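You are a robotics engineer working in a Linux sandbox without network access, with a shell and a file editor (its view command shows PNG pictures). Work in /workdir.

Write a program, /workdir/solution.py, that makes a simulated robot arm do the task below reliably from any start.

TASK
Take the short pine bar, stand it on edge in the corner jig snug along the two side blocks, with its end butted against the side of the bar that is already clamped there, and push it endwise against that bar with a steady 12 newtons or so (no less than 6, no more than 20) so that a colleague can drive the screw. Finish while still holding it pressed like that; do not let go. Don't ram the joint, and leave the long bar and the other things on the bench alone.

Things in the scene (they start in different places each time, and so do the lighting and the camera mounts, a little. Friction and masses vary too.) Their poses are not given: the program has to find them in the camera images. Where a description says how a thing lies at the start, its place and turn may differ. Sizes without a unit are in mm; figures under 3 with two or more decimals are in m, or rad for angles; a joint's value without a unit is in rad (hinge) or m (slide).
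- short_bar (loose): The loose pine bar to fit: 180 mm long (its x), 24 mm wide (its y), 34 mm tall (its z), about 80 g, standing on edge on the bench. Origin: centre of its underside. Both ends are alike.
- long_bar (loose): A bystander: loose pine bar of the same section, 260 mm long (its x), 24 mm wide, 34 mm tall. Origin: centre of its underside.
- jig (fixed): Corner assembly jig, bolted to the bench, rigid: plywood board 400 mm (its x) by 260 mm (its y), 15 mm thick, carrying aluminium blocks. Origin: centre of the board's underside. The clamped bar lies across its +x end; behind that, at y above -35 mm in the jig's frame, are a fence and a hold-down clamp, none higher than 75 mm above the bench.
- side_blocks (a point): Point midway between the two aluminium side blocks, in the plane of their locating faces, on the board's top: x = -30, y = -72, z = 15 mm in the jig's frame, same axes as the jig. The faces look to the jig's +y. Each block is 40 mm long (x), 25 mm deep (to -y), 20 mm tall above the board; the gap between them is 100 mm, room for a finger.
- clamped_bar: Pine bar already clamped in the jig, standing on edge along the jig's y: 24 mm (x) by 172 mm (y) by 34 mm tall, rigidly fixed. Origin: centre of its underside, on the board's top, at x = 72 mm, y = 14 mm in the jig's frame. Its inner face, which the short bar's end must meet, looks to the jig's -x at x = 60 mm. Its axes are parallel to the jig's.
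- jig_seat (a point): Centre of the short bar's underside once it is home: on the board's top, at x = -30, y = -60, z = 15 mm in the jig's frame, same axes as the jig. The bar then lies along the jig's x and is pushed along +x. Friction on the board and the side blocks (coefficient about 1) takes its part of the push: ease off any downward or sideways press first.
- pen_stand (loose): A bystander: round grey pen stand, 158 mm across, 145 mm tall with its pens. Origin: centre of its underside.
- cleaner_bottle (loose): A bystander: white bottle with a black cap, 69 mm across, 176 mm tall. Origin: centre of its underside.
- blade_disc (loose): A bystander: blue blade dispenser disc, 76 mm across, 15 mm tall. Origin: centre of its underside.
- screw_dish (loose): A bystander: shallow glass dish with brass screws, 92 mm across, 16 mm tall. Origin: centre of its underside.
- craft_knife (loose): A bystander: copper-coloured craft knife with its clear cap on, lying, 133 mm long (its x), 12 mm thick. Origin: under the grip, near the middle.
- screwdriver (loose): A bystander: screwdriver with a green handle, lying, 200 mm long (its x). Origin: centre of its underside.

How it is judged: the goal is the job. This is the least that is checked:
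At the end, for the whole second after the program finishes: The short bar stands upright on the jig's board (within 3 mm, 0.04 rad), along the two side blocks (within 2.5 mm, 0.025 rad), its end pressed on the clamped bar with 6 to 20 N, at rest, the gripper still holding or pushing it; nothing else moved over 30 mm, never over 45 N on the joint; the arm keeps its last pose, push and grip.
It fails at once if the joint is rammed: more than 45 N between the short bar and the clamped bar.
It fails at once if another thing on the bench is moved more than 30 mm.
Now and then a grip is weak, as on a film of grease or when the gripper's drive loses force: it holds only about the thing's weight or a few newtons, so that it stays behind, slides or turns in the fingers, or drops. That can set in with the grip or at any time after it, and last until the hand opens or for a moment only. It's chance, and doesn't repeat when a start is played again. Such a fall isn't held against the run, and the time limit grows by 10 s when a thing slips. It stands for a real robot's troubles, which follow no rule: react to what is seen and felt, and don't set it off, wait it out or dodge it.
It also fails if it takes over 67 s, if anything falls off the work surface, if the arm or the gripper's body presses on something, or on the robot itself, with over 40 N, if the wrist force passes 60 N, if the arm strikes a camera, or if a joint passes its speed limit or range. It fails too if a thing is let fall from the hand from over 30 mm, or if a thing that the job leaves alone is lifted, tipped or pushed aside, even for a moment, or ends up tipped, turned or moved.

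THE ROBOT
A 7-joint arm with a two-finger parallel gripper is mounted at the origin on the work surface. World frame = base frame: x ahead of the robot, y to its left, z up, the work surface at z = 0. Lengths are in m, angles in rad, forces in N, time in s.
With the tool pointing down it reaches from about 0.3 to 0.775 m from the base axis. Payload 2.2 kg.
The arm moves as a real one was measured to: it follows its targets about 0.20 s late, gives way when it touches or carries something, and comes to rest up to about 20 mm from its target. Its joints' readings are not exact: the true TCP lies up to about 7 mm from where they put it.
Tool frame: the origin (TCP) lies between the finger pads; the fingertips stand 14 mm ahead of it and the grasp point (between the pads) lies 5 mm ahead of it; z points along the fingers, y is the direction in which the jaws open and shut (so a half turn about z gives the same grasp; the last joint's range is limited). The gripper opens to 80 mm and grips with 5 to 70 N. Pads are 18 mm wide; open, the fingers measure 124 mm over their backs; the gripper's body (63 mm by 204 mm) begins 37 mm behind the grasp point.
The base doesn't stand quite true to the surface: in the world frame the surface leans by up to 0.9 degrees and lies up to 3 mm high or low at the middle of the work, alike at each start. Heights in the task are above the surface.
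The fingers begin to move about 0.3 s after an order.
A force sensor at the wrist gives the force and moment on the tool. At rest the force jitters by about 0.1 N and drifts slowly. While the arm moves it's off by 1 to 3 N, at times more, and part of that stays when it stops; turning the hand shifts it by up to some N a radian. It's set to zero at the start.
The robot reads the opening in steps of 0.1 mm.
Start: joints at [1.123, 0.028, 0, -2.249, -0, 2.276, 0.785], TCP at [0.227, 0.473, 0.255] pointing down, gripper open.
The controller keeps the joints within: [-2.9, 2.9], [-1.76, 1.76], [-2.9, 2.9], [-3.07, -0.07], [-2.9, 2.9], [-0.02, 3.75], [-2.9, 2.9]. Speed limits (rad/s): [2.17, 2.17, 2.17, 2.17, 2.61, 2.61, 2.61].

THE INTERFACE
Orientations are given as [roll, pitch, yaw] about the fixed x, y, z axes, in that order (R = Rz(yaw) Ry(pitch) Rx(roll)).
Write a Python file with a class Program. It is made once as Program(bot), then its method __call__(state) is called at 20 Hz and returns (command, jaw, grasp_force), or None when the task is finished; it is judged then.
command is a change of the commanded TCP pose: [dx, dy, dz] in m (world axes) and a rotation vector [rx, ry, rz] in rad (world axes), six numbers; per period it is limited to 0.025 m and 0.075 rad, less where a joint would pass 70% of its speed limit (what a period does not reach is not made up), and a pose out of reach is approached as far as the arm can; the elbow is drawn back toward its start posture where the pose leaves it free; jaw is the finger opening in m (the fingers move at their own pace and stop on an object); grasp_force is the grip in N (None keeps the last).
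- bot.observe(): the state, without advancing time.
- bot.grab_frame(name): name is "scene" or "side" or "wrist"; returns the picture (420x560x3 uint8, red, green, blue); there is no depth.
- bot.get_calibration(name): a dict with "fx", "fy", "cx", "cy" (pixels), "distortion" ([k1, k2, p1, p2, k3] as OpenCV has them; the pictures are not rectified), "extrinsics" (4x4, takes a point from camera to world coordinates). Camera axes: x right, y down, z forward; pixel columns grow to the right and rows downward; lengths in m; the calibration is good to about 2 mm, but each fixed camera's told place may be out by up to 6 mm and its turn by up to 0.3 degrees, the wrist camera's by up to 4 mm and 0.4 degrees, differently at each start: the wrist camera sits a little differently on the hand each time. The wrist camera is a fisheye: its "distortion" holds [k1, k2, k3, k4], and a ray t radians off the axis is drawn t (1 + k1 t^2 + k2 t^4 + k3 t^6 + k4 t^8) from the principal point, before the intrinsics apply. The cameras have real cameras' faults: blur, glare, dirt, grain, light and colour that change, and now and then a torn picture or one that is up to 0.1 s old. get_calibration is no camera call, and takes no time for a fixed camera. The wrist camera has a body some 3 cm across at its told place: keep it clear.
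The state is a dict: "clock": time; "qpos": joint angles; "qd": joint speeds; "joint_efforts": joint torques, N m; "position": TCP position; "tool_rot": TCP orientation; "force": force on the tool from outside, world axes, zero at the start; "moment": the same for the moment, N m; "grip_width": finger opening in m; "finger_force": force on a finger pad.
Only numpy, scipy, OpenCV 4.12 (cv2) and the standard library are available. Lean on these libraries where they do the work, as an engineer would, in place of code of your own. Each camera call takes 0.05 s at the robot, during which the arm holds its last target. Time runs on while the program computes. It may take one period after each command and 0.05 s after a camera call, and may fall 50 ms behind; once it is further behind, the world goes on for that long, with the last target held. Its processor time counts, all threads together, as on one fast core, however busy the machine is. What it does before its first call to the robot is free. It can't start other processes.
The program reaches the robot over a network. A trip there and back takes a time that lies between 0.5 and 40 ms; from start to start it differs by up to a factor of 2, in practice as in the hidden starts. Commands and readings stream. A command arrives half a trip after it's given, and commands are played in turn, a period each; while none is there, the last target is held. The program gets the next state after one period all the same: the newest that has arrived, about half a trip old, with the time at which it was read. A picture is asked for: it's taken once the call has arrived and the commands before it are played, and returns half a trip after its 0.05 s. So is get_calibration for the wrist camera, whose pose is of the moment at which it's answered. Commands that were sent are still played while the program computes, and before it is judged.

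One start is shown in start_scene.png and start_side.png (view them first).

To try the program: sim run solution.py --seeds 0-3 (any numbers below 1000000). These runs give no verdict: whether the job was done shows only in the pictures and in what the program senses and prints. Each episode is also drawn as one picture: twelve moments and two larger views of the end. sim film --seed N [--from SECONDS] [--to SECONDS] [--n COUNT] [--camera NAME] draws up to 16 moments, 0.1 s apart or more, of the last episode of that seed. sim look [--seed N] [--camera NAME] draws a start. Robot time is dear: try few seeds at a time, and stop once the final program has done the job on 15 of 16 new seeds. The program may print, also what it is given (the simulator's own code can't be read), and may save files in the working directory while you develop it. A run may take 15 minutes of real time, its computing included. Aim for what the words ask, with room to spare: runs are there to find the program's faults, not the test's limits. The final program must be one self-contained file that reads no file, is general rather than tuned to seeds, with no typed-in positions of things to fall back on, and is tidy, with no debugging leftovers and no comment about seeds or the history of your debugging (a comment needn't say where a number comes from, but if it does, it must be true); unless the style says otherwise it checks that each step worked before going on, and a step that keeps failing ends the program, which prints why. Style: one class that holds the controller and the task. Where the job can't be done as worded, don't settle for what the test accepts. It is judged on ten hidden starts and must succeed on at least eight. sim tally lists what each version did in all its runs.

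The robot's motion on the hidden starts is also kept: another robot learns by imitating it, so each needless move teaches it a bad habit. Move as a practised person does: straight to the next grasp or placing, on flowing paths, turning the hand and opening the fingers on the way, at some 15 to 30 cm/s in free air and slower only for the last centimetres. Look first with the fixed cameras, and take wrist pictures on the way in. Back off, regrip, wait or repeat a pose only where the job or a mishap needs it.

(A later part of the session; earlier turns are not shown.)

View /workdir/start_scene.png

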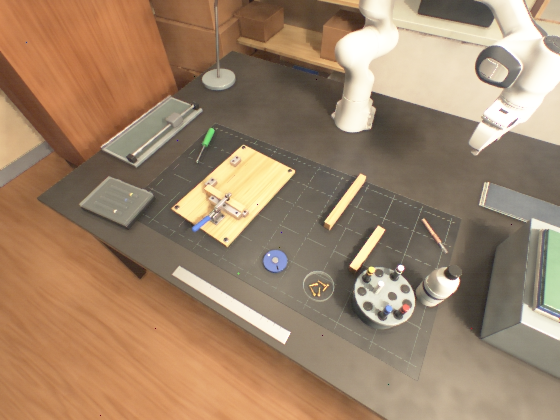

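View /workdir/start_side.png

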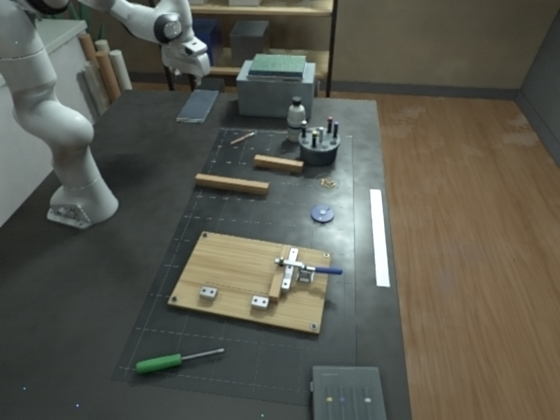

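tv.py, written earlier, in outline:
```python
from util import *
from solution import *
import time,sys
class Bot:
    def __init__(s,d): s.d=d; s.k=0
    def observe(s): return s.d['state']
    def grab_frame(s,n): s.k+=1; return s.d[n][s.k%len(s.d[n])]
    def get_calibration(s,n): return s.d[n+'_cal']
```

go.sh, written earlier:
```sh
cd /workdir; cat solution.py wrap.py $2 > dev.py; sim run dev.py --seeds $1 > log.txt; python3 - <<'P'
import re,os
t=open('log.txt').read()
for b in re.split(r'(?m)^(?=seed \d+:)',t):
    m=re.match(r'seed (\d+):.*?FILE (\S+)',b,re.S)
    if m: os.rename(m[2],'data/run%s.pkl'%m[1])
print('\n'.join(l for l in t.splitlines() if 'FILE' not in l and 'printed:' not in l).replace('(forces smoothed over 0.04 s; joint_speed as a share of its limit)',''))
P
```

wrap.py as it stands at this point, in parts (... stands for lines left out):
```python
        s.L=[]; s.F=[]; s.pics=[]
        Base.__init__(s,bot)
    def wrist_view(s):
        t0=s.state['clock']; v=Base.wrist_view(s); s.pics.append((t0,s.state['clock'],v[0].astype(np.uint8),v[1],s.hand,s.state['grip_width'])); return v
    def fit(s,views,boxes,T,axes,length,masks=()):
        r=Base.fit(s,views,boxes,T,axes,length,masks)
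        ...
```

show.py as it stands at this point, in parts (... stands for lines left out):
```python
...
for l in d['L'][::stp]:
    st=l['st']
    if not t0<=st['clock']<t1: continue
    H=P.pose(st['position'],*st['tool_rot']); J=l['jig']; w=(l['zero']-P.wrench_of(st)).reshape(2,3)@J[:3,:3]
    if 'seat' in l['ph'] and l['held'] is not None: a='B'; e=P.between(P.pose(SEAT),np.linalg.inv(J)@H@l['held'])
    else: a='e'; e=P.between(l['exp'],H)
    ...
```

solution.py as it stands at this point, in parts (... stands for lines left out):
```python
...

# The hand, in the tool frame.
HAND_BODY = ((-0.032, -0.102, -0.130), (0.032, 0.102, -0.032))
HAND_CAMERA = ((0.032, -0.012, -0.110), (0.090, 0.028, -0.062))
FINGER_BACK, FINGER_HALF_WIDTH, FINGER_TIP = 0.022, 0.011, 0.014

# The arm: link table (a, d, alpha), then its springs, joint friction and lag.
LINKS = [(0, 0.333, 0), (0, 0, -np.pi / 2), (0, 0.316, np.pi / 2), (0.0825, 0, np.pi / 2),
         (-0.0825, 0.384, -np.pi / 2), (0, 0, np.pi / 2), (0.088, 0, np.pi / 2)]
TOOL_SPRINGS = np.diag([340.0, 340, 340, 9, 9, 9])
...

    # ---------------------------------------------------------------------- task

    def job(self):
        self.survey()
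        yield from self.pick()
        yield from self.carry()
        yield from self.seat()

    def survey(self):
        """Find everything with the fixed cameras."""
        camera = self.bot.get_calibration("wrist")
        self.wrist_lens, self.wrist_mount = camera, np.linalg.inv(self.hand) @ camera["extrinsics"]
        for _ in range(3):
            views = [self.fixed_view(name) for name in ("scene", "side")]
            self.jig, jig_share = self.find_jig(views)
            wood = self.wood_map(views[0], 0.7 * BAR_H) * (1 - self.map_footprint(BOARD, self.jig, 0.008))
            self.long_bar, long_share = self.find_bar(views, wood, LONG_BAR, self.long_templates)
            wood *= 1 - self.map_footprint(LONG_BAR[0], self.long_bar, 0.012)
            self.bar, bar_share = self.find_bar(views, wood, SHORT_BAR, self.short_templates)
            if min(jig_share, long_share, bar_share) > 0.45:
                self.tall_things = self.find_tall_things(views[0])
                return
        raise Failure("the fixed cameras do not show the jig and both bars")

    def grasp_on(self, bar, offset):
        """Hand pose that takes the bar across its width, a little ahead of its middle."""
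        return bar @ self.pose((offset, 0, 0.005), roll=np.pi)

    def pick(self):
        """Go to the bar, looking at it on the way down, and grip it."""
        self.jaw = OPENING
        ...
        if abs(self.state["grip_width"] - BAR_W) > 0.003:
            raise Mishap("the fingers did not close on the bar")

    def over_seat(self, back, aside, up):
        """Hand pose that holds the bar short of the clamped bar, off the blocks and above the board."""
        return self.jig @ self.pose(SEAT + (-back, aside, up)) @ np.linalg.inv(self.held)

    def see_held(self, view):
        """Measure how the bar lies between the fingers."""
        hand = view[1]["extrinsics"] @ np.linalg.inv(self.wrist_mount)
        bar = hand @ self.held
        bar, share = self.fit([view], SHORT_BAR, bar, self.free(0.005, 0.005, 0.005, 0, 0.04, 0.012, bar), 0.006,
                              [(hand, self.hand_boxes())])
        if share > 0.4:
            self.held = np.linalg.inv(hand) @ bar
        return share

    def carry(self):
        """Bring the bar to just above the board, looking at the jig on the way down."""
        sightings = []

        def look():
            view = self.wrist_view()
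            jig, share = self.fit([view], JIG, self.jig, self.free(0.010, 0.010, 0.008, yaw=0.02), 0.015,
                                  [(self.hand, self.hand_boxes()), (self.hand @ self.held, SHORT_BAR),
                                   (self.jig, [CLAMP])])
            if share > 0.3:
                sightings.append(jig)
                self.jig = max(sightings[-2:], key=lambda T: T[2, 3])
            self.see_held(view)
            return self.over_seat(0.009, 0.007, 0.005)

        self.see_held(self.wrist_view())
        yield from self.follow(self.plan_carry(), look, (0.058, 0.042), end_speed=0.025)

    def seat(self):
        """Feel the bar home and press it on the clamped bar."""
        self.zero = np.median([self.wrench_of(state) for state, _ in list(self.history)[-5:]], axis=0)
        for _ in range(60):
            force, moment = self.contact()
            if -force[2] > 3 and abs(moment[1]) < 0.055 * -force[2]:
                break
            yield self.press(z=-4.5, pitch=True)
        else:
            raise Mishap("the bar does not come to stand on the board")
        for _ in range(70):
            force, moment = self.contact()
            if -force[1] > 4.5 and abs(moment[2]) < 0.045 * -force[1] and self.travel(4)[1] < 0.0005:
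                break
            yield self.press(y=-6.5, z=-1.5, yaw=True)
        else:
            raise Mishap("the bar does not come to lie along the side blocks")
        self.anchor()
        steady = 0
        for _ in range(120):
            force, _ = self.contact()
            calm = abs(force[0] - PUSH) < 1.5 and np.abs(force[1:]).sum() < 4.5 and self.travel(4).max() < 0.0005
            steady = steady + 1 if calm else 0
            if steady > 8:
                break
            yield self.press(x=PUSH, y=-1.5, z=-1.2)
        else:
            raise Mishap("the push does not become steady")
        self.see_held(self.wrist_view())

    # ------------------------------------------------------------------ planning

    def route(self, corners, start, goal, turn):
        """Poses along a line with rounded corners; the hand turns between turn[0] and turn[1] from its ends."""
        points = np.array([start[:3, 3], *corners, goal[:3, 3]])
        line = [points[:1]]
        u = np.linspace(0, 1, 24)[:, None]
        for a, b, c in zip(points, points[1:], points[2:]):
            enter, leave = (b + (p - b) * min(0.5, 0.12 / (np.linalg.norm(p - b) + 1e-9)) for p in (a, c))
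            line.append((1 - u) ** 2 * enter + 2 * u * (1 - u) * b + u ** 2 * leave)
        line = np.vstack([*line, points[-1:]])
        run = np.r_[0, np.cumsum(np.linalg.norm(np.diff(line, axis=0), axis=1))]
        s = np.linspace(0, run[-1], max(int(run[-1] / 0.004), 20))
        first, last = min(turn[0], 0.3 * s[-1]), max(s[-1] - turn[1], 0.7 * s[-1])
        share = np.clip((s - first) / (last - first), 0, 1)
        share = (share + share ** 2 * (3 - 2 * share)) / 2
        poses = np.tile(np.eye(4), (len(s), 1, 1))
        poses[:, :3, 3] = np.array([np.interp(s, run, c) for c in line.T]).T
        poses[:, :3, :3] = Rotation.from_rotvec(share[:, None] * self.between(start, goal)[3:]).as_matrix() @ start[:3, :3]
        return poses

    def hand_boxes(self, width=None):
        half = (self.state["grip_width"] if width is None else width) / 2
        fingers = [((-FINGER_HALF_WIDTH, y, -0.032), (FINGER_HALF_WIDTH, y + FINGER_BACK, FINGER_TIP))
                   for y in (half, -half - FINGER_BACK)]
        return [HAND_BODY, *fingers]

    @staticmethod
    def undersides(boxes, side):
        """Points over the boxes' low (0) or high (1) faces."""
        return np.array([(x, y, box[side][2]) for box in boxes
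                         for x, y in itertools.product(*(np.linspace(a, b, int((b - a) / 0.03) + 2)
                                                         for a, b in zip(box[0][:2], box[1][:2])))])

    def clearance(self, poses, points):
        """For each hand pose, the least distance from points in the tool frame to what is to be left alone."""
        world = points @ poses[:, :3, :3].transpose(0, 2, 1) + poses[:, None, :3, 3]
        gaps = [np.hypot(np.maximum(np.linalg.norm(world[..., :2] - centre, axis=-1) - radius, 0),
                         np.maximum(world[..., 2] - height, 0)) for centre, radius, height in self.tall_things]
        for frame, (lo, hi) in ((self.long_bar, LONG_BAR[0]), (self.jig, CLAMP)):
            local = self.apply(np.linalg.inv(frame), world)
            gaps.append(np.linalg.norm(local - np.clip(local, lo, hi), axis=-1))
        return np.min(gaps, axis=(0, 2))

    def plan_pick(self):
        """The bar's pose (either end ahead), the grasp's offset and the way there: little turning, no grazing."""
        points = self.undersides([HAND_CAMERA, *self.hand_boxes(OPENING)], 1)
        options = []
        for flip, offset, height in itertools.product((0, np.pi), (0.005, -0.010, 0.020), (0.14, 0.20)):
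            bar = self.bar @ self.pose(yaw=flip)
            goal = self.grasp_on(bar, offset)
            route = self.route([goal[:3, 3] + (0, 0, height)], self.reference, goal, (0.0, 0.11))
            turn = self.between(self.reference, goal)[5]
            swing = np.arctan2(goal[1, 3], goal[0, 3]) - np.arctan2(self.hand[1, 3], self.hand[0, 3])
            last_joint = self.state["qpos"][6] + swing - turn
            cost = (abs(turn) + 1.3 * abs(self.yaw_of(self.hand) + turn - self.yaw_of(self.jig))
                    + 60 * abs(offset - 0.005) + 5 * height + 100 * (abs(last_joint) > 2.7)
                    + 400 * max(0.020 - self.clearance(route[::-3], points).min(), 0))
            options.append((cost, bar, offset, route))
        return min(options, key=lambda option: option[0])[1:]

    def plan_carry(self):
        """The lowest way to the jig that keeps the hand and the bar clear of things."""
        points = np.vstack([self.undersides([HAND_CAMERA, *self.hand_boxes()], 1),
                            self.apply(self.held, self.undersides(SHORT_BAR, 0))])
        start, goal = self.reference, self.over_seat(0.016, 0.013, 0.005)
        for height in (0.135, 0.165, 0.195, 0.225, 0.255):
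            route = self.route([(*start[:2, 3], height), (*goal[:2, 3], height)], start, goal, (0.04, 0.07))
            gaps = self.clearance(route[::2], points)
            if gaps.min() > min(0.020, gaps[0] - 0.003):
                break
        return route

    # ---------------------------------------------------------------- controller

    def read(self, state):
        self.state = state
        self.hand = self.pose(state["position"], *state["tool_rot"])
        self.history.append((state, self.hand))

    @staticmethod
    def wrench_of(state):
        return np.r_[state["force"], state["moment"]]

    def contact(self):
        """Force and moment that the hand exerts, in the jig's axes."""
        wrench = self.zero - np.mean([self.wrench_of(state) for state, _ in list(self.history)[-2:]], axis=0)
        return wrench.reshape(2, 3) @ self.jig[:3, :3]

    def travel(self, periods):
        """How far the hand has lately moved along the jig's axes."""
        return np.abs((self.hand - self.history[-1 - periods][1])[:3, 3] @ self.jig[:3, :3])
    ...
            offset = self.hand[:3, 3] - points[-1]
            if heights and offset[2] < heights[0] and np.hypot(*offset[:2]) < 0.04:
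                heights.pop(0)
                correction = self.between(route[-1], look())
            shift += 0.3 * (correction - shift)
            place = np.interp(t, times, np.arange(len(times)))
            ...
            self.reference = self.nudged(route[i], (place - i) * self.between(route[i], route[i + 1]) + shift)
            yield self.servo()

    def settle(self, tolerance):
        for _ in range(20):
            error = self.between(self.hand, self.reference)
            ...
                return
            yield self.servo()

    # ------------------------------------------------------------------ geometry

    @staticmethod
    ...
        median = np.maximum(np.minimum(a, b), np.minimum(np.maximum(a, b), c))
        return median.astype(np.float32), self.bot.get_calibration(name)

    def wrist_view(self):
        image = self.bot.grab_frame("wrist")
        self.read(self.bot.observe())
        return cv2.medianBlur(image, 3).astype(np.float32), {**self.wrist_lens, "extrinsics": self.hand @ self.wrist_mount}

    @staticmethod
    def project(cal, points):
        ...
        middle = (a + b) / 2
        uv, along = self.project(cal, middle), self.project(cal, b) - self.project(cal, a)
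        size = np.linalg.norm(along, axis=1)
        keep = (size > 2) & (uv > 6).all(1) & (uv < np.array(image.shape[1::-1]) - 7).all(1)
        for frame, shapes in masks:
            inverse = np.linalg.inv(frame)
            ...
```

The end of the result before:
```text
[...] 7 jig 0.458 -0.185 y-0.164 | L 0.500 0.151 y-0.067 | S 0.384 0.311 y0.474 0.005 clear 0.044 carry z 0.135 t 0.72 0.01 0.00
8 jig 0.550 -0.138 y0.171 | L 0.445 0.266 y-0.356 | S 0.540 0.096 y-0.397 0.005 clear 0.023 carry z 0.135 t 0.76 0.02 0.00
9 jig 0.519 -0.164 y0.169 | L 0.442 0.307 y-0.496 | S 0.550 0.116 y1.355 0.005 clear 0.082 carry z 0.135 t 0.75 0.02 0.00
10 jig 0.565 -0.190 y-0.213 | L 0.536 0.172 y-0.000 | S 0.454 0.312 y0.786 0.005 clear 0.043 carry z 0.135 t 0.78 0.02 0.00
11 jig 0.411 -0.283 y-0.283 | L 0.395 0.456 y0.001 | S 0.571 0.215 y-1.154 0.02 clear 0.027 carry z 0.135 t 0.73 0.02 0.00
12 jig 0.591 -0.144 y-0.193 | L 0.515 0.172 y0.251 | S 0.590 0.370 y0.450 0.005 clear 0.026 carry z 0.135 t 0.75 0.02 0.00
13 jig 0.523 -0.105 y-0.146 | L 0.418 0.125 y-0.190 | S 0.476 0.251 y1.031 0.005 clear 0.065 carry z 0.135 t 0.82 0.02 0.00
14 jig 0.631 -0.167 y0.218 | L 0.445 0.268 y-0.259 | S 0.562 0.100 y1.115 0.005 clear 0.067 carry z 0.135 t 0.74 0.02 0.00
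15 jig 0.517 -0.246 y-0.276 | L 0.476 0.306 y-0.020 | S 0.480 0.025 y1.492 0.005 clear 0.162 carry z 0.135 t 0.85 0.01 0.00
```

```bash
cd /workdir; python3 - <<'E'
from tv import *
np.set_printoptions(precision=1,suppress=True,linewidth=220)
d=pickle.load(open('data/run1.pkl','rb'))
k,boxes,T0,T,sh,axes,length,masks=d['F'][0]; p=d['pics'][k]; v=(p[2].astype(np.float32),p[3])
R,s=P.fit([v],boxes,T0,axes,length,masks)
for dx in (-.7,-.5,-.2,.2,.5,.7):
    T1=P.nudged(R,dx*axes[0]); r,s=P.fit([v],boxes,T1,axes,length,masks); st,sl=P.edge_profiles(v,boxes,T1,axes,length,60,masks)
    m=np.abs(sl[:,0])>8
    print(dx,P.between(R,r)*1e3,s,len(sl),sl[m],st[m].argmax(1)/2-60,st[m].max(1))
E
```

```text
-0.7 [-0. -0.  0.  0.  0.  0.] 1.0 40 [[-45.6   0.5  -0.9  -0.5]
 [-45.4   0.5  -0.9   0.5]] [-31.5 -31.5] [125.6 123.3]
-0.5 [ 0. -0.  0.  0.  0.  0.] 1.0 41 [[-45.4   0.5  -1.6  -0.5]
 [-45.2   0.5  -1.6   0.5]] [-22.5 -22.5] [123.6 124.1]
-0.2 [-0. -0.  0.  0.  0.  0.] 1.0 45 [[-45.1   0.5  -2.6  -0.5]
 [-44.9   0.5  -2.6   0.5]] [-9. -9.] [122.1 124.3]
0.2 [-0. -0.  0.  0.  0. -0.] 1.0 47 [[-44.5   0.5  -3.9  -0.5]
 [-44.3   0.5  -3.9   0.5]] [9. 9.] [123.3 123.3]
0.5 [ 0. -0.  0.  0.  0. -0.] 1.0 50 [[-43.9   0.5  -4.8  -0.5]
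 [-43.7   0.5  -4.8   0.5]] [22.5 22. ] [121.  124.5]
0.7 [-0.1 -0.1  1.2  0.   0.  -0.1] 1.0 50 [[-43.4   0.5  -5.4  -0.5]
 [-43.2   0.5  -5.4   0.5]] [31. 31.] [122.5 121.1]
```

```bash
cd /workdir; python3 - <<'E'
s=open('solution.py').read()
def rep(a,b):
    global s
    assert s.count(a)==1,(s.count(a),a)
    s=s.replace(a,b)
rep("keep = (size > 2) & (uv > 6).all(1) & (uv < np.array(image.shape[1::-1]) - 7).all(1)",
    "border = 5 if reach < 8 else -reach / 2\n        keep = (size > 2) & (uv > border).all(1) & (uv < np.subtract(image.shape[1::-1], border + 1)).all(1)")
rep('''HAND_CAMERA = (''','''HAND_IN_VIEW = ((-0.032, -0.102, -0.130), (0.032, 0.102, -0.046))
HAND_CAMERA = (''')
rep("FINGER_BACK, FINGER_HALF_WIDTH, FINGER_TIP = 0.022, 0.011, 0.014\n","FINGER_BACK, FINGER_HALF_WIDTH, FINGER_TIP = 0.022, 0.011, 0.014\nSENSOR = (0, 0, -0.206)\nPICTURE_AGE = 0.03\n")
rep('''        self.read(self.bot.observe())
        return cv2.medianBlur(image, 3).astype(np.float32), {**self.wrist_lens, "extrinsics": self.hand @ self.wrist_mount}
''','''        earlier, before = self.state["clock"], self.hand
        self.read(self.bot.observe())
        back = PICTURE_AGE / max(self.state["clock"] - earlier, PICTURE_AGE)
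        hand = self.nudged(self.hand, back * self.between(self.hand, before))
        view = cv2.medianBlur(image, 3).astype(np.float32), {**self.wrist_lens, "extrinsics": hand @ self.wrist_mount}
        return view, hand, [(hand, [HAND_IN_VIEW, *self.fingers(self.state["grip_width"])])]
''')
rep('''    def wrist_view(self):
''','''    def wrist_view(self):
        """Picture and calibration, the hand's pose when it was taken, and what the hand hides in it."""
''')
a=s.index('    def hand_boxes'); b=s.index('    @staticmethod\n    def undersides')
s=s[:a]+'''    @staticmethod
    def fingers(width):
        return [((-FINGER_HALF_WIDTH, y, -0.046), (FINGER_HALF_WIDTH, y + FINGER_BACK, FINGER_TIP))
                for y in (width / 2, -width / 2 - FINGER_BACK)]

'''+s[b:]
rep("[HAND_CAMERA, *self.hand_boxes(OPENING)]","[HAND_BODY, HAND_CAMERA, *self.fingers(OPENING)]")
rep("[HAND_CAMERA, *self.hand_boxes()]","[HAND_BODY, HAND_CAMERA, *self.fingers(BAR_W)]")
rep('''        """Force and moment that the hand exerts, in the jig's axes."""
        wrench = self.zero - np.mean([self.wrench_of(state) for state, _ in list(self.history)[-2:]], axis=0)
        return wrench.reshape(2, 3) @ self.jig[:3, :3]
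''','''        """Force that the held bar exerts, and moment about its middle, in the jig's axes."""
        force, moment = (self.zero - self.wrenches(2).mean(axis=0)).reshape(2, 3)
        lever = self.hand[:3, :3] @ (self.held[:3, 3] - SENSOR)
        return np.array([force, moment - np.cross(lever, force)]) @ self.jig[:3, :3]
''')
rep('''    @staticmethod
    def wrench_of(state):
        return np.r_[state["force"], state["moment"]]
''','''    def wrenches(self, count):
        return np.array([np.r_[state["force"], state["moment"]] for state, _ in list(self.history)[-count:]])
''')
a=s.index('    def job(self)'); b=s.index('    def survey')
s=s[:a]+'''    def job(self):
        self.survey()
        for _ in range(ATTEMPTS):
            try:
                if self.held is None:
                    yield from self.pick()
                    yield from self.carry()
                elif self.stands_by_seat():
                    yield from self.regrip()
                else:
                    yield from self.carry()
                yield from self.seat()
                return
            except Mishap as mishap:
                print(f"At {self.state['clock']:.1f} s: {mishap}.")
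                if self.held is not None and self.holding():
                    yield from self.ease_off()
                else:
                    yield from self.find_again()
        raise Failure(f"the bar is not home after {ATTEMPTS} attempts")

'''+s[b:]
a=s.index('    def pick(self)'); b=s.index('    # ------------------------------------------------------------------ planning')
s=s[:a]+'''    def over_seat(self, back, aside, up):
        """Hand pose that holds the bar short of the clamped bar, off the blocks and above the board."""
        return self.jig @ self.pose(SEAT + (-back, aside, up)) @ np.linalg.inv(self.held)

    def off_seat(self):
        """How far the held bar is from home, along the jig's axes."""
        return (np.linalg.inv(self.jig) @ self.hand @ self.held)[:3, 3] - SEAT

    def stands_by_seat(self):
        return (np.abs(self.off_seat()) < (0.035, 0.025, 0.008)).all()

    def holding(self):
        return abs(self.state["grip_width"] - BAR_W) < 0.004

    def pick(self):
        """Go to the bar, looking at it on the way down, and grip it."""
        self.jaw = OPENING
        self.bar, offset, route = self.plan_pick()
        sightings = []

        def look(last):
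            view, _, masks = self.wrist_view()
            axes = self.free(0.020, 0.016, 0.012, yaw=0.05, frame=self.bar)
            bar, share = self.fit([view], SHORT_BAR, self.bar, axes, 0.012, masks)
            if share > 0.55:
                sightings.append(bar)
                self.bar = self.freshest(sightings)
            if last and not sightings:
                raise Mishap("the wrist camera does not show the bar where it was expected")
            return self.grasp_on(self.bar, offset)

        yield from self.follow(route, look, (0.105, 0.078))
        yield from self.grip()

    @staticmethod
    def freshest(sightings):
        """The last sighting, unless it is stale: on the way down, that makes a thing seem lower."""
        highest = max(T[2, 3] for T in sightings)
        return [T for T in sightings if T[2, 3] > highest - 0.003][-1]

    def grip(self):
        """Close on the bar once the hand has arrived, and note how it lies in the hand."""
        for _ in range(20):
            if np.linalg.norm(self.between(self.hand, self.reference)[:2]) < 0.004:
                break
            yield self.servo()
        self.jaw = 0.0
        for _ in range(40):
            yield self.servo()
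            widths = [state["grip_width"] for state, _ in list(self.history)[-2:]]
            if self.state["finger_force"] > 0 and np.ptp(widths) < 0.0007 or widths[-1] < 0.015:
                break
        if not self.holding():
            raise Mishap("the fingers did not close on the bar")
        held = np.linalg.inv(self.hand) @ self.bar
        self.held = self.pose(held[:3, 3] * (1, 0, 1), roll=np.pi, pitch=-np.arcsin(held[2, 0]))

    def see_held(self, view, hand, masks):
        """Measure how the bar lies between the fingers; it may have slid or turned there."""
        bar = hand @ self.held
        seen, share = self.fit([view], SHORT_BAR, bar, self.free(0.012, 0.005, 0.005, yaw=0.006, frame=bar), 0.006, masks)
        if share < 0.6:
            turned = self.fit([view], SHORT_BAR, bar, self.free(0.012, 0.002, 0.012, pitch=0.25, frame=bar), 0.006, masks)
            seen, share = max((seen, share), turned, key=lambda fit: fit[1] - 0.15 * (fit is turned))
        if share > 0.5:
            self.held = np.linalg.inv(hand) @ seen

    def carry(self):
        """Bring the bar to just above the board, looking at the jig on the way down."""
        sightings = []

        def look(last):
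            view, hand, masks = self.wrist_view()
            if last:
                self.see_held(view, hand, masks)
            jig, share = self.fit([view], JIG, self.jig, self.free(0.014, 0.012, 0.010, yaw=0.02), 0.02,
                                  [*masks, (hand @ self.held, SHORT_BAR), (self.jig, [CLAMP])])
            if share > 0.45:
                sightings.append(jig)
                self.jig = self.freshest(sightings)
            return self.over_seat(0.007, 0.006, 0.006) if sightings else self.over_seat(0.016, 0.013, 0.010)

        start, seen = self.hand[2, 3], False
        for command in self.follow(self.plan_carry(), look, (0.062, 0.044), end_speed=0.03):
            yield command
            if not self.holding():
                raise Mishap("the bar has slipped out of the hand")
            if not seen and self.hand[2, 3] > start + 0.004:
                self.see_held(*self.wrist_view())
                seen = True

    def feel(self, done, failure, **wanted):
        """Press as wanted until done(force, moment) holds."""
        for _ in range(100):
            if not self.holding():
                raise Mishap("the bar has slipped out of the hand")
            if self.off_seat()[0] > 0.012 or self.off_seat()[2] < -0.010:
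                raise Mishap("the bar slides in the fingers")
            if done(*self.contact()):
                self.anchor()
                return
            yield self.press(**wanted)
        raise Mishap(failure)

    def seat(self):
        """Feel the bar home and press it on the clamped bar."""
        if self.off_seat()[2] > 0.006:
            self.zero = np.median(self.wrenches(6), axis=0)

        def stands(force, moment):
            return -force[2] > 3.5 and abs(moment[1]) < 0.06 * -force[2]

        def lies_along(force, moment):
            return -force[1] > 4.5 and abs(moment[2]) < 0.045 * -force[1] and self.travel(3)[1] < 0.0005

        recent = deque(maxlen=8)

        def pressed(force, _):
            recent.append(abs(force[0] - PUSH) < 1.5 and np.abs(force[1:]).sum() < 4.5 and self.travel(3).max() < 0.0005)
            return sum(recent) == recent.maxlen

        yield from self.feel(stands, "the bar does not come to stand on the board", z=-5.5, pitch=True)
        if self.off_seat()[2] > 0.009:
            raise Mishap("the bar has come down on top of something")
        yield from self.feel(lies_along, "the bar does not come to lie along the blocks", y=-7.0, z=-1.5, yaw=True)
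        yield from self.feel(pressed, "the push does not become steady", x=PUSH, y=-1.5, z=-1.5)

    def ease_off(self):
        """Take the force off the held bar."""
        for _ in range(30):
            if not self.stands_by_seat() or np.linalg.norm(self.contact()[0]) < 1.5:
                break
            yield self.press(x=0, y=0, z=0)
        self.load[:] = 0
        self.anchor()

    def regrip(self):
        """Take a new hold on the bar where it stands by the seat."""
        self.see_held(*self.wrist_view())
        self.bar = self.jig @ self.pose(SEAT + np.minimum(self.off_seat(), (0, 1, 0)) * (1, 1, 0))
        self.jaw = OPENING
        while self.state["grip_width"] < BAR_W + 0.004:
            yield self.servo()
        self.zero = self.wrenches(1)[0]
        yield from self.follow(self.route([], self.reference, self.grasp_on(self.bar, 0.005), (0, 0)))
        yield from self.grip()

    def find_again(self):
        raise Failure("lost")
        yield

'''+s[b:]
rep("correction = self.between(route[-1], look())","correction = self.between(route[-1], look(not heights))")
a=s.index('    def settle'); b=s.index('    # ------------------------------------------------------------------ geometry')
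s=s[:a]+s[b:]
open('solution.py','w').write(s)
w=open('wrap.py').read()
w=w.replace("v=Base.wrist_view(s); s.pics.append((t0,s.state['clock'],v[0].astype(np.uint8),v[1],s.hand,s.state['grip_width'])); return v","r=Base.wrist_view(s); v=r[0]; s.pics.append((t0,s.state['clock'],v[0].astype(np.uint8),v[1],r[1],s.state['grip_width'])); return r")
open('wrap.py','w').write(w)
w=open('show.py').read()
w=w.replace("w=(l['zero']-P.wrench_of(st)).reshape(2,3)@J[:3,:3]","w=(l['zero']-np.r_[st['force'],st['moment']]).reshape(2,3); w[1]-=np.cross(H[:3,:3]@[0,0,.21],w[0]); w=w@J[:3,:3]")
open('show.py','w').write(w)
E
bash go.sh 2-4; for i in 2 4; do python3 show.py $i; done; python3 show.py 3 3 30 2
```

View /workdir/pics/w.png

```text
seed 2: ran (13.18 s, 0.46 s of it while the program computed)
  peaks : {'wrist_N': 15.45, 'joint_speed': 0.26}
    end F,M [12.1 -1.4 -2.1] [ 3.1  3.2 -3.6] bar-seat [ 2.6  3.6  4.   9.3 -7.9  0.9]
seed 3: ran (13.63 s, 0.39 s of it while the program computed)
  peaks : {'wrist_N': 13.22, 'joint_speed': 0.42}
    end F,M [12.3 -1.3 -2. ] [ 0.5 25.5 14.2] bar-seat [  4.9   3.6   2.5   0.7 -18.9  -5. ]
seed 4: ran (13.05 s, 0.37 s of it while the program computed)
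  peaks : {'wrist_N': 14.85, 'joint_speed': 0.25}
    end F,M [12.2 -1.2 -1.4] [  2.1  24.3 -10.2] bar-seat [ -0.5   3.2   5.5  12.6 -15.5   3.9]
seed 2 drawn, picture: /workdir/pics/film_22_2.png
seed 3 drawn, picture: /workdir/pics/film_22_3.png
seed 4 drawn, picture: /workdir/pics/film_22_4.png
3 run
0 t 2.27 2.33 z 0.120 bar share 1.00 moved [  4.1  -6.7   0.4   0.0   0.0 -35.9] at [425.4 308.7  17.4] inhand 
1 t 2.48 2.52 z 0.097 bar share 1.00 moved [ -1.0   0.8   0.8   0.0   0.0   3.7] at [424.3 309.5  18.2] inhand 
2 t 4.67 4.72 z 0.030 bar share 1.00 moved [  0.6  -0.9   1.3  -0.0   0.0   4.8] at [426.3 310.3  27.3] inhand [ -7.2   0.9   3.0   0.0  -2.5  -4.8]
3 t 7.88 7.92 z 0.098 jig share 0.70 moved [-11.2 -14.5   1.1   0.0   0.0 -19.1] at [437.1 -339.5   1.1] inhand 
4 t 8.03 8.08 z 0.082 bar share 0.94 moved [  2.2  -0.6   0.4  -0.0   0.0  -0.7] at [391.6 -358.4  79.9] inhand [ -4.8   1.0   2.5   0.0  -2.5  -4.1]
4 t 8.03 8.08 z 0.082 jig share 0.84 moved [  5.9  -0.6   2.9   0.0   0.0  -0.1] at [443.0 -340.1   3.9] inhand 
0 t 2.48 2.54 z 0.119 bar share 1.00 moved [ 12.4  -1.2  -1.9   0.0   0.0 -14.1] at [466.3 221.7  15.1] inhand 
1 t 2.69 2.74 z 0.095 bar share 1.00 moved [ -0.2   1.1   0.8   0.0   0.0   3.6] at [466.1 222.9  15.9] inhand 
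2 t 4.84 4.89 z 0.028 bar share 1.00 moved [  0.4  -0.4   1.3   0.0  -0.0  -1.3] at [468.2 223.9  24.7] inhand [ -6.7   0.5   3.2  -0.0  -2.1   1.3]
3 t 7.04 7.10 z 0.098 jig share 0.84 moved [  9.6  -8.7  -2.9   0.0   0.0 -18.4] at [609.0 -131.1  -2.9] inhand 
4 t 7.20 7.25 z 0.084 bar share 0.81 moved [ -0.2   0.0   0.3  -0.0  -0.0  -1.1] at [538.9 -155.8  80.7] inhand [ -6.9   0.5   2.9  -0.0  -2.1   2.4]
4 t 7.20 7.25 z 0.084 jig share 0.68 moved [ -0.4   0.2   1.3   0.0   0.0   0.4] at [608.6 -130.9  -1.6] inhand 
 3.07 pick:169/follow:461        [574 189  98] e [ -3.4  -2.8   4.7  -5.8  11.9  11.1] F [  1.0   0.9   0.5] M [-12.2  22.7  -0.8] w50.0 f0
 3.23 pick:169/follow:461        [577 192  87] e [ -1.5   0.1  -0.5  -4.3  10.6  12.7] F [  0.2   0.8   0.7] M [-11.0   5.6  -1.0] w50.0 f0
 3.33 pick:169/follow:461        [579 193  82] e [ -0.7   1.0   1.8  -2.7   8.7  13.1] F [  0.2   0.6   0.0] M [ -6.2   6.5  -0.2] w50.0 f0
 3.42 pick:169/follow:461        [580 193  77] e [ -0.2   1.5   3.9  -0.9   6.4  13.2] F [  0.9  -0.2  -0.1] M [  9.3  20.0  -0.0] w50.0 f0
 3.52 pick:169/follow:461        [580 194  71] e [ -0.1   1.6   4.7   0.3   4.8  12.5] F [  0.4  -0.2   0.3] M [ 10.7   8.8  -0.5] w50.0 f0
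 3.62 pick:169/follow:461        [580 194  64] e [ -0.3   1.4   4.2   1.1   4.1   9.9] F [  0.3   0.7   0.6] M [ -7.3   6.6  -0.1] w50.0 f0
 3.73 pick:169/follow:461        [580 193  57] e [ -0.4   1.2   3.3   2.0   3.8   7.2] F [ -0.1  -0.4   0.0] M [ 16.3  -2.3   0.2] w50.0 f0
 3.83 pick:169/follow:461        [580 193  50] e [ -0.5   1.0   2.3   3.1   3.7   5.0] F [ -0.3  -0.1   0.6] M [  7.9  -5.1   0.1] w50.0 f0
 3.92 pick:169/follow:461        [580 193  44] e [ -0.5   0.9   1.6   4.4   3.6   3.3] F [ -0.4  -0.4  -0.1] M [ 14.5  -6.8  -0.6] w50.0 f0
 4.03 pick:169/follow:461        [580 193  39] e [ -0.4   0.8   1.2   5.8   3.5   1.9] F [ -0.1   0.5   0.5] M [ -2.9  -2.7  -0.4] w50.0 f0
 4.12 pick:169/follow:461        [580 193  34] e [ -0.2   0.8   0.5   7.1   3.4   0.4] F [ -0.0   0.3   0.4] M [  2.3  -1.5   0.1] w50.0 f0
 4.22 pick:169/follow:461        [581 193  31] e [ -0.1   0.9  -0.2   7.9   3.3  -2.0] F [ -0.2   0.2   0.4] M [  5.0  -5.9  -0.9] w50.0 f0
 4.33 pick:170/grip:186          [581 193  28] e [  0.0   1.0  -0.9   7.9   3.1  -5.6] F [  0.3   0.4   1.0] M [  0.0   5.7  -0.9] w50.0 f0
 4.42 pick:170/grip:186          [581 194  27] e [  0.1   1.3  -1.3   7.0   3.0  -7.9] F [  0.5   0.1   0.3] M [  5.3  10.9  -1.7] w50.0 f0
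 4.53 pick:170/grip:186          [581 194  27] e [  0.2   1.2  -0.9   3.6   2.2  -6.6] F [  0.5   0.2  -0.1] M [  3.4  11.3   0.1] w50.0 f0
 4.62 pick:170/grip:186          [581 193  27] e [  0.4   1.1  -0.5  -0.6   0.6  -3.2] F [  0.5  -0.2   0.1] M [ 10.0  11.1   0.1] w47.9 f0
 4.72 pick:170/grip:186          [581 193  27] e [  0.5   0.9  -0.4  -3.7  -0.2   1.1] F [  0.4  -0.2   0.4] M [  9.4   8.8  -1.8] w39.2 f0
 4.83 pick:170/grip:186          [581 193  27] e [  0.5   0.8  -0.4  -5.5  -0.6   4.4] F [  1.3  -0.2   0.5] M [ 13.8   9.5  -2.4] w29.4 f0
 4.92 carry:222                  [581 193  27] e [  0.7   1.0  -0.5  -4.9  -1.6   5.7] F [  0.3  -0.1   1.4] M [ 11.5   8.2  -2.0] w23.7 f50
 5.03 carry:222                  [581 193  27] e [  0.8   1.0  -2.1  -2.4  -1.6   5.0] F [  0.1  -0.2   0.5] M [ 13.5   6.3  -0.5] w23.7 f50
 5.12 carry:222                  [582 193  27] e [  1.2   0.7  -6.1   0.0  -1.7   3.8] F [ -0.0   0.2   1.6] M [  0.8  -2.3   0.5] w23.7 f50
 5.22 carry:222                  [583 193  30] e [  2.5   0.2 -12.8  -0.0  -5.1   3.1] F [  0.3   1.4   2.2] M [-19.5   6.6  -0.2] w23.7 f50
 5.38 carry:222                  [585 194  43] e [  4.7   1.3 -19.5  -2.4  -7.2   9.6] F [ -0.6   0.2   1.8] M [  2.9 -15.3   0.1] w23.7 f50
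 5.47 carry:222                  [587 195  57] e [  6.3   3.4 -18.3  -0.4  -8.3  19.7] F [  0.1  -0.5   2.6] M [ 14.4   2.0  -1.4] w23.7 f50
 5.58 carry:222                  [587 196  75] e [  7.6   7.8 -14.4   3.5  -7.2  21.4] F [ -0.8   0.1   1.3] M [  0.8 -14.9  -1.0] w23.7 f50
 5.67 carry:222                  [587 195  93] e [  8.8  14.1  -8.3   7.0  -7.1  25.0] F [ -0.1  -0.8  -0.0] M [ 14.2  -0.2  -0.3] w23.7 f50
 5.78 carry:222                  [585 188 110] e [ 10.1  19.4  -2.9   8.0  -7.6  34.8] F [ -0.7  -0.6   0.7] M [  4.7 -14.8  -0.0] w23.7 f50
 5.88 carry:222                  [583 172 122] e [ 12.3  21.7   0.7   7.0 -11.8  48.9] F [  0.9  -3.0   0.9] M [ 55.3  20.8  -0.7] w23.7 f50
 5.97 carry:222                  [578 148 130] e [ 13.3  20.3   2.4   2.6 -11.7  61.2] F [ -0.8  -2.2   1.0] M [ 42.2 -15.1  -0.6] w23.7 f50
 6.08 carry:222                  [572 119 134] e [ 12.7  15.8   3.1  -3.6  -5.4  68.6] F [ -0.1   0.6   1.0] M [ -8.7  -1.3  -0.6] w23.7 f50
 6.17 carry:222                  [564  89 137] e [ 11.4  11.4   3.5  -6.4  -0.8  72.4] F [  1.0   2.1   1.1] M [-37.0  21.0  -0.3] w23.7 f50
 6.28 carry:222                  [556  59 137] e [  9.7   8.5   3.2  -7.2   1.2  74.8] F [  0.4  -1.1   1.7] M [ 30.8   7.5   1.1] w23.7 f50
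 6.38 carry:222                  [547  31 137] e [  7.9   7.5   2.6  -7.3   2.1  76.6] F [  0.2  -0.7   2.9] M [ 21.7   4.8   0.4] w23.7 f50
 6.47 carry:222                  [539   4 137] e [  6.1   7.5   2.1  -7.3   2.5  77.5] F [  0.2   1.1   1.0] M [-18.8   3.7   0.4] w23.7 f50
 6.58 carry:222                  [531 -22 137] e [  4.6   8.1   1.9  -7.1   2.4  77.3] F [  0.4  -0.1   0.5] M [  7.0   9.3   0.6] w23.7 f50
 6.67 carry:222                  [523 -49 137] e [  3.4   8.6   2.1  -6.7   2.0  75.8] F [ -0.2  -1.8   1.6] M [ 41.5  -4.2  -0.5] w23.7 f50
 6.78 carry:222                  [515 -76 137] e [  2.2   9.0   2.5  -6.2   1.4  72.8] F [ -1.5  -1.2   1.2] M [ 28.5 -32.3   0.5] w23.7 f50
 6.88 carry:222                  [ 507 -102  138] e [  1.1   9.4   2.9  -5.6   0.8  68.6] F [  0.6   0.3   2.2] M [ -1.9  11.2   0.4] w23.7 f50
 6.97 carry:222                  [ 500 -129  138] e [  0.0  10.0   3.4  -4.9   0.1  63.1] F [ -0.9  -0.4   1.2] M [ 12.5 -18.6   1.3] w23.7 f50
 7.08 carry:222                  [ 492 -155  139] e [ -1.0  10.8   4.5  -4.2  -1.4  56.5] F [ -1.0   1.4   0.7] M [-22.2 -15.3   0.4] w23.7 f50
 7.17 carry:222                  [ 483 -181  139] e [ -2.9  12.1   6.6  -2.7  -3.2  48.0] F [  1.2   0.9   2.0] M [-14.0  21.1   0.6] w23.7 f50
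 7.28 carry:222                  [ 476 -206  138] e [ -4.5  11.5   9.3  -1.7  -5.4  34.7] F [ -0.0   0.5   1.8] M [ -5.4  -2.6   1.8] w23.7 f50
 7.38 carry:222                  [ 469 -230  136] e [ -6.1   8.1  11.9  -0.3  -6.4  23.3] F [  0.2   0.6   0.9] M [ -8.4   3.9   0.1] w23.7 f50
 7.47 carry:222                  [ 463 -251  131] e [ -8.5   2.9  13.7   0.3  -4.4  12.8] F [ -0.9   0.6   0.4] M [  0.7 -23.5   1.4] w23.7 f50
 7.58 carry:222                  [ 458 -267  124] e [-10.3  -1.7  14.4  -0.8  -2.3  -1.8] F [  0.4   1.7   1.4] M [-18.2   1.8   1.5] w23.7 f50
 7.67 carry:222                  [ 457 -275  114] e [-10.1  -3.1  13.5  -1.1  -0.7 -10.8] F [  0.8   2.2   0.8] M [-32.4  12.7   1.5] w23.7 f50
 7.78 carry:222                  [ 458 -278  104] e [ -9.1   1.5  15.4  -1.1   0.8 -10.0] F [  0.9   2.1   1.6] M [-35.0  16.9   1.3] w23.7 f50
 7.93 carry:222                  [ 461 -276   88] e [ -7.4   6.5   4.6  -0.7   4.0  -6.7] F [  0.9  -0.5   1.1] M [  9.9  18.5   0.7] w23.7 f50
 8.08 carry:222                  [ 466 -278   79] e [ -4.1   9.3   2.8   2.3   7.7  -4.2] F [ -0.7  -0.2   1.3] M [  4.4 -11.0  -0.0] w23.7 f50
 8.18 carry:222                  [ 469 -283   76] e [ -1.1   6.9   3.1   0.7   5.0  -5.0] F [ -0.1   1.2   1.4] M [-20.7   3.0   1.4] w23.7 f50
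 8.28 carry:222                  [ 471 -288   72] e [  0.4   4.1   3.7  -0.2   1.5  -5.5] F [  0.1   0.1   0.7] M [  1.6   5.1   0.2] w23.7 f50
 8.38 carry:222                  [ 471 -291   68] e [  0.7   1.6   3.8   0.5  -0.9  -6.1] F [  0.3   1.1   0.3] M [-17.7   6.6   0.8] w23.7 f50
 8.48 carry:222                  [ 471 -294   63] e [  0.6  -0.0   3.3   2.0  -2.4  -6.8] F [ -0.1   0.7   1.2] M [ -8.4  -2.9   0.3] w23.7 f50
 8.58 carry:222                  [ 470 -295   58] e [  0.5  -0.6   2.4   3.6  -3.6  -7.3] F [ -0.5   0.5   1.4] M [ -5.8 -10.0   0.1] w23.7 f50
 8.68 seat:259/feel:239          [ 471 -295   54] B [ -6.3   6.0  11.1   5.1  -4.9  -7.7] F [ -0.0  -0.1  -0.3] M [  0.6  -1.5   0.4] w23.7 f50
 8.78 seat:259/feel:239          [ 471 -294   49] B [ -5.9   6.4   7.0   6.7  -6.1  -7.9] F [  0.6  -0.3   0.3] M [  5.0  10.7   0.0] w23.7 f50
 8.88 seat:259/feel:239          [ 471 -294   46] B [ -5.4   6.7   3.8   7.7  -8.0  -8.0] F [  0.3   0.2  -0.0] M [ -7.3   4.1   0.5] w23.7 f50
 8.98 seat:259/feel:239          [ 472 -294   45] B [ -4.5   6.4   2.6   5.8 -13.6  -8.2] F [ -0.0  -0.0  -2.9] M [ -5.5   5.0  -1.9] w23.7 f50
 9.08 seat:259/feel:239          [ 473 -295   45] B [ -4.1   5.9   2.4   4.9 -16.4  -5.7] F [  0.6  -1.1  -2.7] M [ 15.0  18.5  -1.7] w23.7 f50
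 9.18 seat:259/feel:239          [ 473 -295   45] B [ -4.1   5.5   2.2   3.5 -17.1  -0.5] F [  0.8  -0.5  -3.8] M [  0.6  24.4  -2.5] w23.7 f50
 9.28 seat:259/feel:239          [ 473 -296   45] B [ -3.8   5.0   2.2   2.5 -19.0   2.5] F [  1.3  -0.8  -4.9] M [  1.6  25.5   0.1] w23.7 f50
 9.38 seat:262/feel:239          [ 473 -296   45] B [ -3.5   4.6   2.1   2.2 -21.7   4.2] F [  2.1  -1.7  -7.6] M [  2.7  19.6   2.1] w23.7 f50
 9.48 seat:262/feel:239          [ 473 -296   45] B [ -3.5   4.3   2.1   2.2 -22.8   7.0] F [  0.5  -2.3  -7.1] M [ -2.0   9.0  15.7] w23.7 f50
 9.58 seat:262/feel:239          [ 473 -296   45] B [ -3.4   4.2   2.2   1.5 -21.3  10.0] F [ -0.5  -3.6  -3.6] M [  1.9  13.3  38.3] w23.7 f50
 9.68 seat:262/feel:239          [ 473 -296   45] B [ -3.4   4.2   2.3  -0.1 -16.9   6.9] F [  0.3  -2.8  -2.3] M [  0.6  23.2  11.8] w23.7 f50
 9.78 seat:262/feel:239          [ 473 -297   45] B [ -3.5   3.5   2.6  -2.4 -15.8  -1.0] F [ -0.4  -3.3  -1.8] M [  4.6  18.8  16.7] w23.7 f50
 9.88 seat:262/feel:239          [ 473 -297   45] B [ -3.6   3.1   2.5  -0.3 -17.3  -5.6] F [ -0.0  -4.3  -3.2] M [  0.6  12.4  19.3] w23.7 f50
 9.98 seat:263/feel:239          [ 473 -298   45] B [ -3.7   3.0   2.3   3.7 -19.7  -7.4] F [  0.7  -6.3  -4.7] M [  1.9  20.0   6.8] w23.7 f50
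10.08 seat:263/feel:239          [ 473 -298   45] B [ -3.7   3.1   2.3   4.5 -20.0  -8.9] F [  1.3  -5.5  -2.9] M [  6.3  21.9  -6.3] w23.7 f50
10.18 seat:263/feel:239          [ 473 -297   45] B [ -3.5   3.1   2.5   0.1 -16.6  -9.1] F [  1.3  -4.0  -2.1] M [  2.5  22.0  -8.9] w23.7 f50
10.28 seat:263/feel:239          [ 474 -297   46] B [ -2.6   3.2   3.1  -3.7 -15.2  -9.3] F [  0.6  -1.1  -0.4] M [-14.8   5.1 -10.1] w23.7 f50
10.38 seat:263/feel:239          [ 476 -297   46] B [ -0.8   3.4   3.9  -5.7 -16.9  -9.0] F [  0.6  -0.8   0.6] M [ 11.2   6.1  -0.6] w23.7 f50
10.48 seat:263/feel:239          [ 479 -297   47] B [  2.4   3.4   4.9  -4.2 -22.2  -7.9] F [  0.8  -0.8   0.0] M [  1.8  13.5   2.3] w23.7 f50
10.58 seat:263/feel:239          [ 481 -297   47] B [  4.4   3.3   4.4   1.8 -23.7  -8.5] F [  1.3  -3.3  -0.3] M [ -0.1   1.3  -2.6] w23.7 f50
10.68 seat:263/feel:239          [ 481 -297   45] B [  4.4   3.3   3.0   7.9 -20.6  -8.2] F [  3.3  -2.3  -0.5] M [ -3.9  15.4  -1.5] w23.7 f50
10.78 seat:263/feel:239          [ 481 -297   45] B [  4.5   3.3   2.3   7.8 -17.4  -8.6] F [  7.1  -3.4  -5.2] M [  1.7  33.3  -7.2] w23.7 f50
10.88 seat:263/feel:239          [ 481 -297   45] B [  4.5   3.3   2.4   5.2 -15.4  -8.0] F [  7.2  -2.7  -4.0] M [ -2.0  38.3  -5.9] w23.7 f50
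10.98 seat:263/feel:239          [ 481 -297   45] B [  4.6   3.4   2.4   2.6 -13.5  -7.3] F [  8.4  -2.7  -4.0] M [  0.3  41.5  -0.7] w23.7 f50
11.08 seat:263/feel:239          [ 482 -297   45] B [  4.7   3.4   2.4   0.9 -12.0  -6.9] F [  9.9  -2.6  -4.0] M [  1.2  44.5  -0.4] w23.7 f50
11.18 seat:263/feel:239          [ 482 -297   45] B [  4.7   3.5   2.4   0.0 -11.4  -6.3] F [ 10.8  -2.2  -4.3] M [  2.8  45.0   4.1] w23.7 f50
11.28 seat:263/feel:239          [ 482 -297   45] B [  4.7   3.4   2.5   0.5 -11.9  -6.0] F [ 11.6  -1.8  -3.0] M [ -0.3  45.8   7.9] w23.7 f50
11.38 seat:263/feel:239          [ 482 -297   45] B [  4.8   3.4   2.6   2.7 -13.5  -6.2] F [ 12.0  -2.6  -2.5] M [ 11.0  37.9   4.7] w23.7 f50
11.48 seat:263/feel:239          [ 482 -297   45] B [  4.7   3.4   2.6   5.6 -16.2  -7.3] F [ 11.4  -2.4  -1.2] M [  7.1  37.9  -1.8] w23.7 f50
11.58 seat:263/feel:239          [ 482 -297   45] B [  4.7   3.4   2.6   5.6 -20.5  -7.5] F [ 10.6  -2.0  -1.2] M [  8.8  22.6  -0.7] w23.7 f50
11.68 seat:263/feel:239          [ 482 -297   45] B [  4.8   3.4   2.5   4.5 -22.8  -6.7] F [ 10.7  -1.7  -1.3] M [  3.8  18.2   6.6] w23.7 f50
11.78 seat:263/feel:239          [ 482 -297   45] B [  4.8   3.4   2.5   3.9 -22.4  -5.6] F [ 10.8  -1.4  -0.7] M [ -1.5  21.5  15.0] w23.7 f50
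11.88 seat:263/feel:239          [ 482 -297   45] B [  4.8   3.5   2.5   2.6 -21.4  -6.1] F [ 10.9  -1.5  -0.6] M [  0.6  17.1  10.5] w23.7 f50
11.98 seat:263/feel:239          [ 482 -297   45] B [  4.8   3.5   2.5   1.3 -20.1  -6.2] F [ 11.3  -1.4  -0.5] M [  3.8  19.3   8.3] w23.7 f50
12.08 seat:263/feel:239          [ 482 -297   45] B [  4.8   3.5   2.6   0.5 -19.0  -6.2] F [ 12.1  -1.2  -0.9] M [  0.7  28.1   6.5] w23.7 f50
12.18 seat:263/feel:239          [ 482 -297   45] B [  4.9   3.5   2.5  -0.1 -18.5  -5.8] F [ 12.2  -0.9  -1.0] M [ -1.6  28.4  10.5] w23.7 f50
12.28 seat:263/feel:239          [ 482 -297   45] B [  4.9   3.5   2.5   0.2 -18.7  -5.2] F [ 12.4  -1.3  -2.0] M [  0.2  25.1  14.4] w23.7 f50
0 t 2.87 2.92 z 0.122 bar share 1.00 moved [  5.0  -1.2   4.4   0.0   0.0 -10.2] at [582.6 185.8  21.4] inhand 
1 t 3.07 3.12 z 0.096 bar share 1.00 moved [ -0.7   1.7   0.6   0.0   0.0   0.3] at [581.9 187.5  22.1] inhand 
2 t 5.28 5.33 z 0.034 bar share 1.00 moved [  0.4   1.6   0.3   0.0   0.0  -6.4] at [586.1 188.9  29.9] inhand [ -4.4   0.8   4.4   0.0   5.2   6.4]
3 t 7.78 7.83 z 0.101 jig share 0.71 moved [  2.0  -9.3   2.7   0.0   0.0 -11.2] at [505.0 -240.0   2.7] inhand 
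4 t 7.98 8.03 z 0.083 bar share 0.97 moved [ -0.1   0.3  -0.3  -0.0   0.0  -3.6] at [457.8 -276.9  78.2] inhand [ -4.5   0.5   4.7   0.0   5.2  10.0]
4 t 7.98 8.03 z 0.083 jig share 0.57 moved [ -4.6  -0.1   3.1   0.0   0.0  -1.2] at [500.4 -240.0   5.7] inhand
```

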